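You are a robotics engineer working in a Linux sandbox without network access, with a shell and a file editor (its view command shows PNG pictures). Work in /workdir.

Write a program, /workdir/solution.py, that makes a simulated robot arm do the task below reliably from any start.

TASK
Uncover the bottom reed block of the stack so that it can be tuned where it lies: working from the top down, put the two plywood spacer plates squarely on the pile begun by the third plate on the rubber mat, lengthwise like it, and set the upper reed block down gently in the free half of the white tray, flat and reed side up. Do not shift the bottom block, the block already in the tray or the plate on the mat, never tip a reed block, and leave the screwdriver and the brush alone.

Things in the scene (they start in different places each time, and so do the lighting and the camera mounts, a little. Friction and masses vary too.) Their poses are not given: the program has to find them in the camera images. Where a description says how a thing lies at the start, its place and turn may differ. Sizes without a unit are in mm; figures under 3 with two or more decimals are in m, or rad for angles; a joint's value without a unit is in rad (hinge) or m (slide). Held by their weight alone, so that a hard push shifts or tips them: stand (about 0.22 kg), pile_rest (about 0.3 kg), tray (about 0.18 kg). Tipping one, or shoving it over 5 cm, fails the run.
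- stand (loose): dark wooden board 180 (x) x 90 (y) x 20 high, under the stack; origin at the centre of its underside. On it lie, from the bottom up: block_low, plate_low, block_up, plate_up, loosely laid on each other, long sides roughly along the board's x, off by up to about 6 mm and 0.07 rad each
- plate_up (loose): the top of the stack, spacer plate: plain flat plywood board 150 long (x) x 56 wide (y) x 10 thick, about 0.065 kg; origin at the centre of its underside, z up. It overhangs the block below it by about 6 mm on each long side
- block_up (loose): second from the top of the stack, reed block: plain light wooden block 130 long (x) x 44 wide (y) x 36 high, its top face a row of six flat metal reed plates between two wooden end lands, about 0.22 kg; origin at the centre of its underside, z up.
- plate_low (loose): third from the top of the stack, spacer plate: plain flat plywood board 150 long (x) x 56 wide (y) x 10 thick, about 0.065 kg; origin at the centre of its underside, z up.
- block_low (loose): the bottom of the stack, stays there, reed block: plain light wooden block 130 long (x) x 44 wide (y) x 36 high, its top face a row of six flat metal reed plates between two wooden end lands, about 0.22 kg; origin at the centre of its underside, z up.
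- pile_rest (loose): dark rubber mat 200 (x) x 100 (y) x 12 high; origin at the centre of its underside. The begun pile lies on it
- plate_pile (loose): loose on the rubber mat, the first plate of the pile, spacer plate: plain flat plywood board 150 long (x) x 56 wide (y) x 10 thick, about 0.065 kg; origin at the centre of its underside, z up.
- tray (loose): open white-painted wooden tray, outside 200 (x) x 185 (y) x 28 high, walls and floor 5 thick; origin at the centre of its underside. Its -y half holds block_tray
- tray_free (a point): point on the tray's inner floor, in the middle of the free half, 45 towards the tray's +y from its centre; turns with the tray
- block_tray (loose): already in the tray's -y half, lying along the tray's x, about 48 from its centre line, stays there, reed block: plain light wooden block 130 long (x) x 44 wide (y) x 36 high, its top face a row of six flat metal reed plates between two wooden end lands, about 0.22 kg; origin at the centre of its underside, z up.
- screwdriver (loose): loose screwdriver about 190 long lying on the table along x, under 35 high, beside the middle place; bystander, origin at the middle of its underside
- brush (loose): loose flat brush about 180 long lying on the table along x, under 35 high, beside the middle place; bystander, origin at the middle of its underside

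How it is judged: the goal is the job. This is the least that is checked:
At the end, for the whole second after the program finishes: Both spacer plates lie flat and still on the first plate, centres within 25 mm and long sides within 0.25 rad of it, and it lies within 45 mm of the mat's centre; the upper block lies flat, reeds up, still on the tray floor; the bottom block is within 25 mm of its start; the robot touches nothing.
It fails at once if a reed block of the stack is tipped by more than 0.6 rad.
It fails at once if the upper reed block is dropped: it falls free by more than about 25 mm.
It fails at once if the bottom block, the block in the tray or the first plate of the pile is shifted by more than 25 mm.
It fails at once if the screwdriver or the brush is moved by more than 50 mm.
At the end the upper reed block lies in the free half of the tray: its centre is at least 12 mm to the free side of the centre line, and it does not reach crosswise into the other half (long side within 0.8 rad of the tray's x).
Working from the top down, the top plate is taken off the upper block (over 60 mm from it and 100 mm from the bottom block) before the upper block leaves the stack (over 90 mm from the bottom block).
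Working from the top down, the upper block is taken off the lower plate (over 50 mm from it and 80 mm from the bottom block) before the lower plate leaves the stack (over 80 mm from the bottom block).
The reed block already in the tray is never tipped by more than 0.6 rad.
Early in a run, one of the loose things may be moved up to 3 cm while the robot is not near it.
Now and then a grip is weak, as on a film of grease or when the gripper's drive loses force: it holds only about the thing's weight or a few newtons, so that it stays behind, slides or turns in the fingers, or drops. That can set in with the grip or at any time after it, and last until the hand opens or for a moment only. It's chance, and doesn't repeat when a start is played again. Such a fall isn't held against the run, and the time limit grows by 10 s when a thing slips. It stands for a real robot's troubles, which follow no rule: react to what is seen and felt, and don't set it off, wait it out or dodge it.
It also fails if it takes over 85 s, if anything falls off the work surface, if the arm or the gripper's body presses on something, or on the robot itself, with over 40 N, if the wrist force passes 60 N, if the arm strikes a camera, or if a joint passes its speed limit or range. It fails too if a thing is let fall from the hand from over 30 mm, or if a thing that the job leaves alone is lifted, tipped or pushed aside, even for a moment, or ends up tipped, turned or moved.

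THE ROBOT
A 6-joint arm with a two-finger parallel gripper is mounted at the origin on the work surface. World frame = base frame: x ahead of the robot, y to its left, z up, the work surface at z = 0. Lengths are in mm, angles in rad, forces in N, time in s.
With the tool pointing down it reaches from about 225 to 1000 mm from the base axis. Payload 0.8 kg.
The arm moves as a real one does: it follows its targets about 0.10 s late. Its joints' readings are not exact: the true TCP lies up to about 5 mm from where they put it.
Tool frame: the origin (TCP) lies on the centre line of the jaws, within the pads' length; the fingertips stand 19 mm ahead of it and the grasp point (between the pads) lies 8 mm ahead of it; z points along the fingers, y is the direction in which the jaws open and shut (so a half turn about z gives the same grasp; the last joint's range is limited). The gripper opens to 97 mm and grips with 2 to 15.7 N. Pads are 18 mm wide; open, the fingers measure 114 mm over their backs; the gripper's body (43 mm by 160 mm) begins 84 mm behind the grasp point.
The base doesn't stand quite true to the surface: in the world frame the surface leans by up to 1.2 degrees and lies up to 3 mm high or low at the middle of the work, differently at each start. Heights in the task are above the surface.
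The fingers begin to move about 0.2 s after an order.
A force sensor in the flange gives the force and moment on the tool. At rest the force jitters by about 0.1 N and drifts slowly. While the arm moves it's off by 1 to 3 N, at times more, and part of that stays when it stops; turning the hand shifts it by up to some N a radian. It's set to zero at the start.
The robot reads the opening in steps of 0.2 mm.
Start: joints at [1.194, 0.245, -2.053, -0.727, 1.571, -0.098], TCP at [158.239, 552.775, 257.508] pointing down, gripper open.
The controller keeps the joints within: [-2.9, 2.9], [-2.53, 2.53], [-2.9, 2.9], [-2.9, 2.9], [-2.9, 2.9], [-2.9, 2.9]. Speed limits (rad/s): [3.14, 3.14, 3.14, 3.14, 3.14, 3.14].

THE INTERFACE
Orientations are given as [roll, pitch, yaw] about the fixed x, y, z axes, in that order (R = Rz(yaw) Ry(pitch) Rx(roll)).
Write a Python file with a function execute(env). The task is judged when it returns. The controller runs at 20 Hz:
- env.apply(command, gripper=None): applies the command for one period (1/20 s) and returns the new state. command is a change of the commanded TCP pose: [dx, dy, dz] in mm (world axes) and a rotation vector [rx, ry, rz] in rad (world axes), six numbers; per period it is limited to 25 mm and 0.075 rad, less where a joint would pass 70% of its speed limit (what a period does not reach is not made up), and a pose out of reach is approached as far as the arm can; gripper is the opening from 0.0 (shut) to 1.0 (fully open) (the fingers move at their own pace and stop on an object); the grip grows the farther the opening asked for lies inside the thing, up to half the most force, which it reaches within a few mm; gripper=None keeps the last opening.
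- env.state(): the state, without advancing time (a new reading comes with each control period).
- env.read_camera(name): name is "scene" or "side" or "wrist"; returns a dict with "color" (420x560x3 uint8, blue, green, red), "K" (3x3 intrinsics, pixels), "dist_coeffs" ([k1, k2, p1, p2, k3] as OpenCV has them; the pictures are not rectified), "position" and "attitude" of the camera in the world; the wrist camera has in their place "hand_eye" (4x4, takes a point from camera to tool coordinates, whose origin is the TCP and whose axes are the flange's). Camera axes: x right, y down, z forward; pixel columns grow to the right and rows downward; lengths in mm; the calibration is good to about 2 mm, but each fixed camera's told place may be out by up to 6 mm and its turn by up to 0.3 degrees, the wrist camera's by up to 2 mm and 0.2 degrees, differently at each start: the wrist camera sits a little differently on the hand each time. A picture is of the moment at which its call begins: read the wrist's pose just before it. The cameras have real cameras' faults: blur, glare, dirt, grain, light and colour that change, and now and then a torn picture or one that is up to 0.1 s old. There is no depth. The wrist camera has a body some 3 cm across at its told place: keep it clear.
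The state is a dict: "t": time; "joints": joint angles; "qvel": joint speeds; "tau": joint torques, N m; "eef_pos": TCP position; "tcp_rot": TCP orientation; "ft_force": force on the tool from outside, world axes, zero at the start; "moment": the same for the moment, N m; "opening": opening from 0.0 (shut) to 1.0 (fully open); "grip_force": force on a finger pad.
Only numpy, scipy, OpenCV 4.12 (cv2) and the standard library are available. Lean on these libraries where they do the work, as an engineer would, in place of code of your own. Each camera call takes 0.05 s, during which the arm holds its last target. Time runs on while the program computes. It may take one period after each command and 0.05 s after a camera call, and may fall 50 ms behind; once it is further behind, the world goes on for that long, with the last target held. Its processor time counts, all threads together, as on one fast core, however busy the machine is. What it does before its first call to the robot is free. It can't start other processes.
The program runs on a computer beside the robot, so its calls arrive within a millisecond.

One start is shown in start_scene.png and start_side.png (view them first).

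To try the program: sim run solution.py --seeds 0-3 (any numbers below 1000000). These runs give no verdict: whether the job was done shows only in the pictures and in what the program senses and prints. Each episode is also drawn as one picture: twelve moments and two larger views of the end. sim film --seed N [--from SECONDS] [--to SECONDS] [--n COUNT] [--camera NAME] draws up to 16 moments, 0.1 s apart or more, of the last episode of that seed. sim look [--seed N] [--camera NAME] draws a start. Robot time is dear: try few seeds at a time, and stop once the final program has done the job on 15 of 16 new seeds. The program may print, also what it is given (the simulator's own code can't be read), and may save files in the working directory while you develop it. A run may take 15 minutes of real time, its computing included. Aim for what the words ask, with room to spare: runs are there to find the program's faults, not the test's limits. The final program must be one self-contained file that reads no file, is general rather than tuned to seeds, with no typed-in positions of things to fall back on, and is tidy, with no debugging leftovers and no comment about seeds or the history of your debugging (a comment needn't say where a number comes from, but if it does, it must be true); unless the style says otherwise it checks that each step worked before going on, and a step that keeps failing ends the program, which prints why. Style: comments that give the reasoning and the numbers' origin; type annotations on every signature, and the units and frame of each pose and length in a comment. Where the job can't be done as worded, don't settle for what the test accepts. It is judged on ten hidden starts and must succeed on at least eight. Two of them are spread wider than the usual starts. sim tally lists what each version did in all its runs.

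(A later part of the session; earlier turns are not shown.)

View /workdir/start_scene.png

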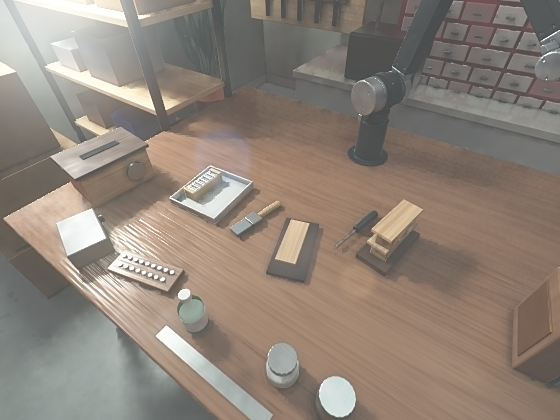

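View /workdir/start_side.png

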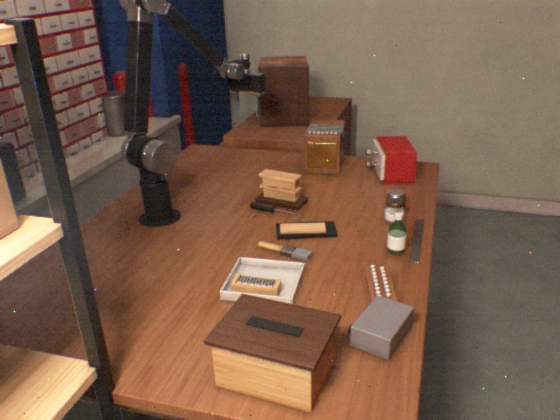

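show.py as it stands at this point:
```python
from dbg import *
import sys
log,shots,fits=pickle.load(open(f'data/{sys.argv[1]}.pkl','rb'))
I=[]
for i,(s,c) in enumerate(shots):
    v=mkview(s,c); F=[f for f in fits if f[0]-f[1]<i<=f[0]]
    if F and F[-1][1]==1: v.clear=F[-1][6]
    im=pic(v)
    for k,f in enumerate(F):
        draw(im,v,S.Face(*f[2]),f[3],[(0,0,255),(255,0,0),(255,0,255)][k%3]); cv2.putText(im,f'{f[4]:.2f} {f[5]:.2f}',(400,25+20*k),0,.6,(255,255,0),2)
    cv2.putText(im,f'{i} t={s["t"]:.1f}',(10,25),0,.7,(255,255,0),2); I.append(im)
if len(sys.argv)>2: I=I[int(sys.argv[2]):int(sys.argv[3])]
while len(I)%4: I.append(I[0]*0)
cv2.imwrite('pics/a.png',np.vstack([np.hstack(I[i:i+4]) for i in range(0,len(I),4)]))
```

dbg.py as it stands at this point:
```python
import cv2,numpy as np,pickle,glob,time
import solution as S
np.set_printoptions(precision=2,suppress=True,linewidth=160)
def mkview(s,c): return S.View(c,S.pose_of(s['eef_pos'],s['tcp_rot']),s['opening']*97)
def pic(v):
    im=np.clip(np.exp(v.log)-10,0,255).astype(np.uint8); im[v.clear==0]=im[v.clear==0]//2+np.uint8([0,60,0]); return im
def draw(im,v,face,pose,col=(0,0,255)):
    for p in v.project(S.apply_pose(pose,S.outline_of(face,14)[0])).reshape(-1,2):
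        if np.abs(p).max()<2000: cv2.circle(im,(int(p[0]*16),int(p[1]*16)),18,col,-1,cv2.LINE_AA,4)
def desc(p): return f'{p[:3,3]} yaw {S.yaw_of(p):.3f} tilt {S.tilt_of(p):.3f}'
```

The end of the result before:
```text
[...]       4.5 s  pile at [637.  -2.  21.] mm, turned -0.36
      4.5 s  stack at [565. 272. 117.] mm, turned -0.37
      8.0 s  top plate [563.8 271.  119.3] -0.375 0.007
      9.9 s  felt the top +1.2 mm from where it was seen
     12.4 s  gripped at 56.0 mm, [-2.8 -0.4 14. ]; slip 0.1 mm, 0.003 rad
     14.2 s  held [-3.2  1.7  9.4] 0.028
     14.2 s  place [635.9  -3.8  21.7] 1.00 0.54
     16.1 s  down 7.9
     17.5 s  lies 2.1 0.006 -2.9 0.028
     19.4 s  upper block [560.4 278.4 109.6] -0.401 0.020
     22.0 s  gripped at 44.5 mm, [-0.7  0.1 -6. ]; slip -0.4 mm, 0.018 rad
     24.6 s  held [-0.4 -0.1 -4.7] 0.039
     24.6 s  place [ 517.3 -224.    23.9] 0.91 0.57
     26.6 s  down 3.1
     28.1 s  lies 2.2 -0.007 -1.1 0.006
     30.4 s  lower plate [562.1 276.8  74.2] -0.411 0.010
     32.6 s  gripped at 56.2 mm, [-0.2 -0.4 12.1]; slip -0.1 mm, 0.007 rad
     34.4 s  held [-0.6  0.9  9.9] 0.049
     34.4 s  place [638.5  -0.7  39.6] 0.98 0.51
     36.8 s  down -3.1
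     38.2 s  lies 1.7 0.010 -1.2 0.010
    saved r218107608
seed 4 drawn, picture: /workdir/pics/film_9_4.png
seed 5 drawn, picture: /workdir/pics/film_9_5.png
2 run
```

```bash
cd /workdir; python3 show.py r218092228; cp pics/a.png pics/b.png; python3 show.py r218107608 3 19; cat > lg.py <<'E'
from dbg import *
import sys
log,shots,fits=pickle.load(open(f'data/{sys.argv[1]}.pkl','rb'))
for s,c,g in log:
    if float(sys.argv[2])<=s['t']<=float(sys.argv[3]): print(f"{s['t']:.2f}",s['eef_pos'],f'{c[2]:.2f}',s['ft_force'],f"{s['opening']*97:.1f} {g*97:.0f} {s['grip_force']:.1f}")
E
python3 lg.py r218107608 8 16.8
```

View /workdir/pics/a.png

View /workdir/pics/b.png

```text
8.03 [553.14 291.12 182.21] 0.00 [ 5.44 -3.23 -0.21] 97.1 97 0.0
8.13 [553.3  291.2  182.22] -1.32 [ 5.37 -2.9   0.2 ] 97.1 20 0.0
8.18 [553.57 291.31 181.68] -3.75 [ 5.53 -3.75  0.39] 97.1 20 0.0
8.23 [554.4  291.66 180.35] -5.62 [ 5.76 -3.07  0.1 ] 97.1 20 0.0
8.28 [556.21 291.37 177.6 ] -6.62 [ 5.19 -2.78  0.15] 97.1 20 0.0
8.33 [559.11 289.41 173.22] -6.62 [ 5.79 -2.02  1.44] 93.8 20 0.0
8.38 [561.43 285.79 166.73] -5.62 [ 5.63 -2.86 -1.27] 87.9 20 0.0
8.43 [562.72 281.37 159.23] -3.75 [ 6.47 -3.31 -0.03] 81.0 20 0.0
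8.48 [563.38 277.26 152.51] -1.32 [ 5.95 -3.42  0.  ] 73.7 20 0.0
8.53 [563.66 274.3  147.96] 0.00 [ 5.69 -3.01 -0.63] 66.2 20 0.0
8.58 [563.84 272.74 146.03] 0.00 [ 6.28 -2.64 -0.36] 58.9 20 0.0
8.63 [564.15 272.19 145.97] 0.00 [ 5.83 -2.85  0.28] 51.4 20 0.0
8.68 [564.36 272.01 146.05] 0.00 [ 6.13 -3.16  0.11] 43.9 20 0.0
8.73 [564.41 271.94 146.06] 0.00 [ 5.82 -3.12  0.25] 36.6 20 0.0
8.78 [564.4  271.96 146.05] 0.00 [ 5.62 -3.09  0.49] 29.2 20 0.0
8.83 [564.42 271.92 146.05] 0.00 [ 5.72 -3.21  0.58] 23.2 20 0.0
8.88 [564.27 271.83 145.92] 0.00 [ 5.7  -2.99  0.66] 21.1 20 0.0
8.93 [563.95 271.66 145.67] 0.00 [ 5.57 -3.31  0.43] 20.3 20 0.0
8.98 [563.78 271.56 145.52] 0.00 [ 5.66 -3.36  0.16] 20.1 20 0.0
9.03 [563.73 271.5  145.47] 0.00 [ 5.65 -3.33 -0.02] 20.0 20 0.0
9.08 [563.73 271.47 145.46] 0.00 [ 5.5  -3.06  0.23] 20.0 20 0.0
9.13 [563.74 271.45 145.46] 0.00 [ 5.81 -2.86  0.14] 20.0 20 0.0
9.18 [563.75 271.43 145.46] 0.00 [ 5.72 -3.08  0.25] 20.0 20 0.0
9.23 [563.76 271.42 145.46] -0.70 [ 5.62 -3.09  0.31] 20.0 20 0.0
9.28 [563.89 271.46 145.56] -0.70 [ 5.47 -3.14  0.31] 20.0 20 0.0
9.33 [564.16 271.55 145.78] -0.70 [ 5.89 -3.15  0.77] 20.0 20 0.0
9.38 [564.32 271.61 145.93] -0.70 [ 5.39 -3.13  0.64] 20.0 20 0.0
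9.43 [564.22 271.57 145.85] -0.70 [ 5.47 -3.22  0.23] 20.0 20 0.0
9.48 [564.18 271.55 145.84] -0.70 [ 5.29 -3.48  0.44] 20.0 20 0.0
9.53 [564.27 271.59 145.92] -0.70 [ 5.44 -3.65  0.32] 20.0 20 0.0
9.58 [564.43 271.65 145.94] -0.70 [ 5.1  -3.3   0.67] 20.0 20 0.0
9.63 [564.52 271.68 145.33] -0.70 [ 5.91 -3.12  0.84] 20.0 20 0.0
9.68 [564.46 271.65 144.2 ] -0.70 [ 5.86 -3.45  0.89] 20.0 20 0.0
9.73 [564.33 271.61 142.89] -0.70 [ 6.24 -3.05  0.64] 20.0 20 0.0
9.78 [564.22 271.56 141.59] -0.70 [ 6.43 -3.87  0.42] 20.0 20 0.0
9.83 [564.13 271.54 140.39] -0.70 [ 5.34 -3.14  0.85] 20.0 20 0.0
9.88 [564.18 271.61 139.48] -0.70 [ 2.66 -3.44  6.51] 20.0 20 3.5
9.93 [564.68 271.78 139.44] 2.97 [ 3.96 -3.74  7.82] 20.0 20 3.9
9.98 [564.67 271.76 139.44] 1.25 [ 3.96 -4.26  7.3 ] 20.0 20 3.6
10.03 [564.64 271.72 139.43] 2.50 [ 5.7  -3.93  9.1 ] 20.0 20 4.5
10.08 [564.19 271.56 139.48] 1.25 [ 7.54 -3.37  6.36] 20.0 20 3.1
10.13 [563.23 271.2  139.55] 0.00 [ 7.21 -2.44  3.14] 20.0 78 1.5
10.18 [562.58 270.95 139.61] 0.00 [ 6.89 -2.79  1.73] 20.0 78 0.8
10.23 [562.2  270.81 139.68] 0.00 [ 6.71 -3.11  0.07] 20.0 78 0.1
10.28 [561.99 270.73 139.9 ] 0.00 [ 6.03 -3.67 -0.46] 20.0 78 0.0
10.33 [562.02 270.74 140.43] 0.00 [ 6.09 -3.22  0.12] 23.2 78 0.0
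10.38 [562.07 270.76 141.08] 0.00 [ 5.93 -3.25 -0.11] 29.2 78 0.0
10.43 [562.13 270.79 141.74] 0.00 [ 5.48 -2.46 -0.35] 36.1 78 0.0
10.48 [562.2  270.81 142.32] 0.00 [ 5.86 -2.75 -0.35] 43.4 78 0.0
10.53 [562.24 270.83 142.79] 0.00 [ 5.97 -2.47 -0.39] 50.7 78 0.0
10.58 [562.28 270.84 143.16] 0.00 [ 5.98 -3.26 -0.36] 58.1 78 0.0
10.63 [562.3  270.85 143.41] 0.00 [ 5.84 -3.04 -0.26] 65.6 78 0.0
10.68 [562.31 270.85 143.59] 0.00 [ 5.62 -2.97 -0.34] 72.7 78 0.0
10.73 [562.52 270.93 143.86] 0.00 [ 5.99 -3.23  0.27] 76.2 78 0.0
10.78 [562.96 271.1  144.28] 0.00 [ 6.1  -3.19  0.33] 77.3 78 0.0
10.83 [563.32 271.23 144.6 ] -0.87 [ 5.6  -2.94  0.36] 77.7 78 0.0
10.88 [563.44 271.29 144.7 ] -2.38 [ 5.35 -3.38  0.64] 77.9 78 0.0
10.93 [563.57 271.32 144.79] -3.25 [ 5.01 -3.2  -0.14] 77.9 78 0.0
10.98 [564.78 271.78 145.37] -3.25 [ 5.41 -2.67  1.16] 77.9 78 0.0
11.03 [565.75 272.15 144.08] -2.38 [ 5.3  -2.95  1.83] 78.1 78 0.0
11.08 [566.29 272.34 141.33] -0.87 [ 6.32 -2.62  0.54] 78.1 78 0.0
11.13 [566.48 272.41 138.51] 0.00 [ 5.46 -2.97  0.12] 78.1 0 0.0
11.18 [566.49 272.41 136.56] 0.00 [ 6.05 -3.1  -0.69] 78.1 0 0.0
11.23 [566.49 272.42 135.6 ] 0.00 [ 6.19 -3.49  0.06] 78.1 0 0.0
11.28 [566.53 272.43 135.21] 0.00 [ 5.58 -3.15  0.04] 78.1 0 0.0
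11.33 [566.42 272.4  134.95] 0.00 [ 6.28 -3.58  0.2 ] 74.8 0 0.0
11.38 [565.92 272.21 134.45] 0.00 [ 5.85 -2.73  0.02] 68.9 0 0.0
11.43 [565.41 271.98 133.93] 0.00 [ 5.12 -3.2   0.66] 62.0 0 0.0
11.48 [565.06 271.89 133.57] 0.00 [ 5.51 -2.92  1.84] 56.0 0 7.9
11.53 [565.07 271.89 133.57] 0.00 [ 5.55 -3.13  2.5 ] 56.0 0 7.9
11.58 [565.06 271.88 133.56] 0.00 [ 5.83 -2.93  2.26] 56.0 0 7.9
11.63 [565.05 271.88 133.56] 0.00 [ 6.11 -2.41  2.38] 56.0 0 7.9
11.68 [565.05 271.87 133.56] 0.00 [ 6.16 -2.83  2.58] 56.0 0 7.9
11.78 [565.03 271.85 133.56] 0.42 [ 6.08 -2.77  2.88] 56.0 0 7.9
11.83 [565.02 271.85 133.56] 1.22 [ 6.3  -2.43  2.97] 56.0 0 7.9
11.88 [565.02 271.86 133.55] 1.86 [ 6.3  -2.65  3.28] 56.0 0 7.9
11.93 [564.92 271.81 133.52] 2.28 [ 7.46 -2.69  6.82] 56.0 0 7.9
11.98 [564.38 271.62 133.53] 2.43 [ 7.78 -2.5   6.53] 56.0 0 7.9
12.03 [563.05 271.12 133.68] 2.28 [ 6.49 -3.33  1.59] 56.0 0 7.9
12.08 [561.84 270.66 134.36] 1.86 [ 6.21 -2.52 -1.66] 56.0 0 7.8
12.13 [561.37 270.49 136.2 ] 1.22 [ 6.93 -3.07 -0.46] 56.0 0 7.8
12.18 [561.15 270.41 138.43] 0.42 [ 6.15 -3.66 -0.26] 56.0 0 7.8
12.23 [561.1  270.39 140.39] 0.00 [ 6.24 -3.05 -0.02] 56.0 0 7.8
12.28 [561.13 270.4  141.73] 0.00 [ 5.76 -3.63 -1.12] 56.0 0 7.8
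12.33 [561.16 270.41 142.48] 0.00 [ 4.83 -3.17 -0.55] 56.0 0 7.8
12.38 [561.18 270.42 142.89] 0.00 [ 5.74 -3.42 -0.67] 56.0 0 7.8
12.43 [561.21 270.43 143.17] 0.00 [ 5.39 -3.42 -1.42] 56.0 0 7.8
12.53 [562.25 270.81 144.31] 0.00 [ 5.49 -3.65 -0.89] 56.0 0 7.8
12.58 [562.74 271.01 144.84] 0.00 [ 5.39 -3.48 -0.6 ] 56.0 0 7.8
12.63 [563.1  271.14 145.24] -0.00 [ 5.44 -3.68 -0.4 ] 56.0 0 7.8
12.68 [563.41 270.96 145.51] -0.00 [ 5.22 -3.71 -0.88] 56.0 0 7.8
12.73 [564.01 269.78 145.7 ] -0.00 [ 5.09 -2.25 -1.18] 56.0 0 7.8
12.78 [565.24 267.29 145.98] -0.00 [ 5.33 -2.93  0.22] 56.0 0 7.8
12.83 [567.18 263.29 146.36] -0.00 [ 6.03 -2.3  -1.07] 56.0 0 7.8
12.88 [569.8  257.77 146.84] -0.00 [ 5.12 -2.78 -1.45] 56.0 0 7.8
12.93 [573.06 250.8  147.41] -0.00 [ 5.72 -3.44 -1.42] 56.0 0 7.8
12.98 [577.02 242.73 148.21] -0.00 [ 3.58 -2.52 -1.1 ] 56.0 0 7.8
13.03 [581.07 233.32 148.76] -0.00 [ 4.37 -3.1  -0.43] 56.0 0 7.8
13.08 [584.87 222.72 148.85] -0.00 [ 5.78 -2.12 -0.59] 56.0 0 7.8
13.13 [588.8  211.2  148.79] -0.00 [ 4.99 -1.39 -1.79] 56.0 0 7.8
13.18 [593.   198.95 148.75] -0.00 [ 5.32 -2.98 -2.42] 56.0 0 7.8
13.23 [597.19 186.05 148.75] -0.00 [ 4.55 -2.34 -2.18] 56.0 0 7.8
13.28 [601.21 172.69 148.75] -0.00 [ 5.35 -1.64 -1.76] 56.0 0 7.8
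13.33 [604.99 159.05 148.76] -0.00 [ 5.42 -1.36 -1.08] 56.0 0 7.8
13.38 [608.5  145.35 148.79] -0.00 [ 4.42 -2.68 -0.41] 56.0 0 7.8
13.43 [612.41 131.89 149.36] -0.00 [ 6.05 -3.05 -0.32] 56.0 0 7.8
13.48 [617.02 118.84 150.67] -0.00 [ 5.14 -3.55 -0.03] 56.0 0 7.8
13.53 [621.68 106.27 151.62] -0.00 [ 5.   -3.49  0.12] 56.0 0 7.8
13.58 [625.96  94.32 152.03] -0.00 [ 5.39 -3.04 -0.09] 56.0 0 7.8
13.63 [629.84  83.17 152.13] -0.00 [ 5.01 -2.92 -1.53] 56.0 0 7.8
13.68 [633.33  72.96 152.09] -0.00 [ 5.08 -3.77 -1.31] 56.0 0 7.8
13.73 [636.45  63.86 152.06] -0.00 [ 6.6  -4.93 -0.87] 56.0 0 7.8
13.78 [639.22  56.11 151.75] -0.00 [ 5.75 -3.78  0.18] 56.0 0 7.8
13.83 [641.53  49.76 151.03] -0.00 [ 5.68 -4.04 -0.27] 56.0 0 7.8
13.88 [643.3   44.87 150.06] -0.00 [ 5.66 -3.68  0.03] 56.0 0 7.8
13.93 [644.49  41.48 149.09] -0.00 [ 6.59 -3.68 -0.02] 56.0 0 7.8
13.98 [645.14  39.64 148.24] 0.00 [ 6.02 -3.67 -0.32] 56.0 0 7.8
14.03 [645.34  39.07 147.59] 0.00 [ 5.64 -3.44 -0.51] 56.0 0 7.8
14.08 [645.32  39.13 147.12] 0.00 [ 5.55 -3.34 -0.89] 56.0 0 7.8
14.13 [645.27  39.13 146.82] 0.00 [ 5.41 -2.94 -0.7 ] 56.0 0 7.8
14.18 [645.27  39.12 146.64] 0.00 [ 5.4  -2.94 -0.53] 56.0 0 7.8
14.23 [645.3   39.12 146.53] 0.00 [ 5.95 -2.98 -0.36] 56.0 0 7.8
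14.33 [645.35  39.11 146.38] -0.67 [ 5.87 -3.07 -0.3 ] 56.0 0 7.8
14.38 [645.32  39.12 146.08] -1.99 [ 5.85 -3.15 -0.61] 56.0 0 7.8
14.43 [645.31  39.11 145.14] -3.24 [ 5.54 -3.02 -1.01] 56.0 0 7.8
14.48 [646.48  38.4  144.03] -4.36 [ 5.8  -3.05 -0.53] 56.0 0 7.8
14.53 [648.01  36.43 141.99] -5.31 [ 5.22 -2.48  0.34] 56.0 0 7.8
14.58 [648.73  33.55 138.23] -6.06 [ 6.55 -3.27  0.36] 56.0 0 7.8
14.63 [648.02  30.1  132.44] -6.57 [ 6.34 -3.66  0.4 ] 56.0 0 7.8
14.68 [646.89  26.32 125.64] -6.83 [ 5.76 -3.34  1.15] 56.0 0 7.8
14.73 [646.01  22.3  118.62] -6.83 [ 6.3  -1.83  0.35] 56.0 0 7.8
14.78 [645.3   18.15 111.59] -6.57 [ 6.37 -3.95 -1.26] 56.0 0 7.8
14.83 [644.64  14.05 104.64] -6.06 [ 5.72 -3.91  0.4 ] 56.0 0 7.8
14.88 [643.98  10.12  97.99] -5.31 [ 5.59 -3.37 -0.59] 56.0 0 7.8
14.93 [643.34   6.54  91.86] -4.36 [ 5.1  -3.41 -0.69] 56.0 0 7.8
14.98 [642.72   3.38  86.51] -3.24 [ 6.92 -2.49 -0.52] 56.0 0 7.8
15.03 [641.94   0.81  82.03] -1.99 [ 5.7  -1.65 -0.56] 56.0 0 7.8
15.08 [641.09  -1.06  78.66] -0.67 [ 6.06 -1.87 -1.54] 56.0 0 7.8
15.13 [640.47  -2.16  76.66] -0.76 [ 5.31 -3.21 -0.5 ] 56.0 0 7.8
15.18 [640.27  -2.61  75.79] -2.20 [ 4.96 -2.54 -0.34] 56.0 0 7.8
15.23 [640.51  -2.72  75.09] -3.37 [ 4.71 -2.92  0.14] 56.0 0 7.8
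15.28 [640.79  -2.78  73.42] -4.13 [ 5.09 -3.16 -0.29] 56.0 0 7.8
15.33 [640.82  -2.8   70.32] -4.40 [ 6.11 -2.92 -1.27] 56.0 0 7.8
15.38 [640.56  -2.79  66.04] -4.13 [ 5.92 -3.   -1.26] 56.0 0 7.8
15.43 [640.13  -2.77  61.25] -3.37 [ 6.15 -2.55 -0.74] 56.0 0 7.8
15.48 [639.66  -2.73  56.68] -2.20 [ 5.01 -2.68 -0.83] 56.0 0 7.8
15.53 [639.24  -2.7   52.98] -0.76 [ 5.09 -2.51 -1.26] 56.0 0 7.8
15.58 [638.96  -2.69  50.66] 0.00 [ 5.53 -2.76 -1.44] 56.0 0 7.8
15.63 [638.96  -2.69  49.84] 0.00 [ 5.21 -3.05 -0.59] 56.0 0 7.8
15.68 [639.12  -2.68  49.92] 0.00 [ 5.41 -3.21 -0.03] 56.0 0 7.8
15.73 [639.16  -2.69  49.95] 0.00 [ 5.48 -3.16 -0.03] 56.0 0 7.8
15.78 [639.15  -2.69  49.94] 0.00 [ 5.35 -3.11  0.04] 56.0 0 7.8
15.83 [639.16  -2.69  49.95] -0.70 [ 5.45 -3.1   0.17] 56.0 0 7.8
15.88 [639.31  -2.71  50.07] -0.70 [ 5.13 -3.    0.16] 56.0 0 7.8
15.93 [639.53  -2.73  50.24] -0.70 [ 4.66 -3.09 -0.04] 56.0 0 7.8
15.98 [639.69  -2.75  50.09] -0.70 [ 4.74 -3.42  0.35] 56.0 0 7.8
16.03 [639.73  -2.76  49.51] -0.70 [ 5.43 -3.01  0.42] 56.0 0 7.9
16.08 [639.88  -2.77  48.99] -0.70 [ 2.94 -3.16  7.14] 56.0 0 7.9
16.13 [640.12  -2.81  48.79] 3.12 [ 3.14 -3.5   7.71] 56.0 0 7.9
16.18 [640.12  -2.81  48.79] 0.00 [ 3.25 -3.46  6.87] 56.0 68 7.9
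16.23 [640.12  -2.81  48.79] 0.00 [ 3.16 -3.26  6.98] 56.0 68 7.9
16.28 [640.12  -2.81  48.79] 0.00 [ 3.29 -3.37  7.1 ] 56.0 68 7.9
16.33 [640.11  -2.81  48.79] 0.00 [ 3.88 -3.74  7.03] 56.0 68 7.9
16.38 [639.51  -2.78  48.23] 0.00 [ 5.64 -3.08  0.01] 59.3 68 0.0
16.43 [639.34  -2.77  48.1 ] 0.00 [ 5.92 -3.3  -0.36] 64.5 68 0.0
16.48 [639.23  -2.76  48.01] 0.00 [ 6.06 -3.4   0.1 ] 66.8 68 0.0
16.53 [639.14  -2.75  47.93] 0.00 [ 5.93 -3.41  0.07] 67.5 68 0.0
16.58 [639.04  -2.75  47.85] 1.34 [ 6.21 -2.93 -0.15] 67.9 68 0.0
16.63 [638.67  -2.72  47.61] 3.66 [ 5.4  -2.9   0.06] 67.9 68 0.0
16.68 [638.18  -2.67  48.52] 5.00 [ 5.92 -3.22 -0.11] 67.9 68 0.0
16.73 [638.1   -2.66  51.91] 5.00 [ 5.81 -3.18 -0.52] 67.9 68 0.0
16.78 [638.41  -2.69  57.25] 3.66 [ 4.49 -2.57  0.11] 67.9 68 0.0
```

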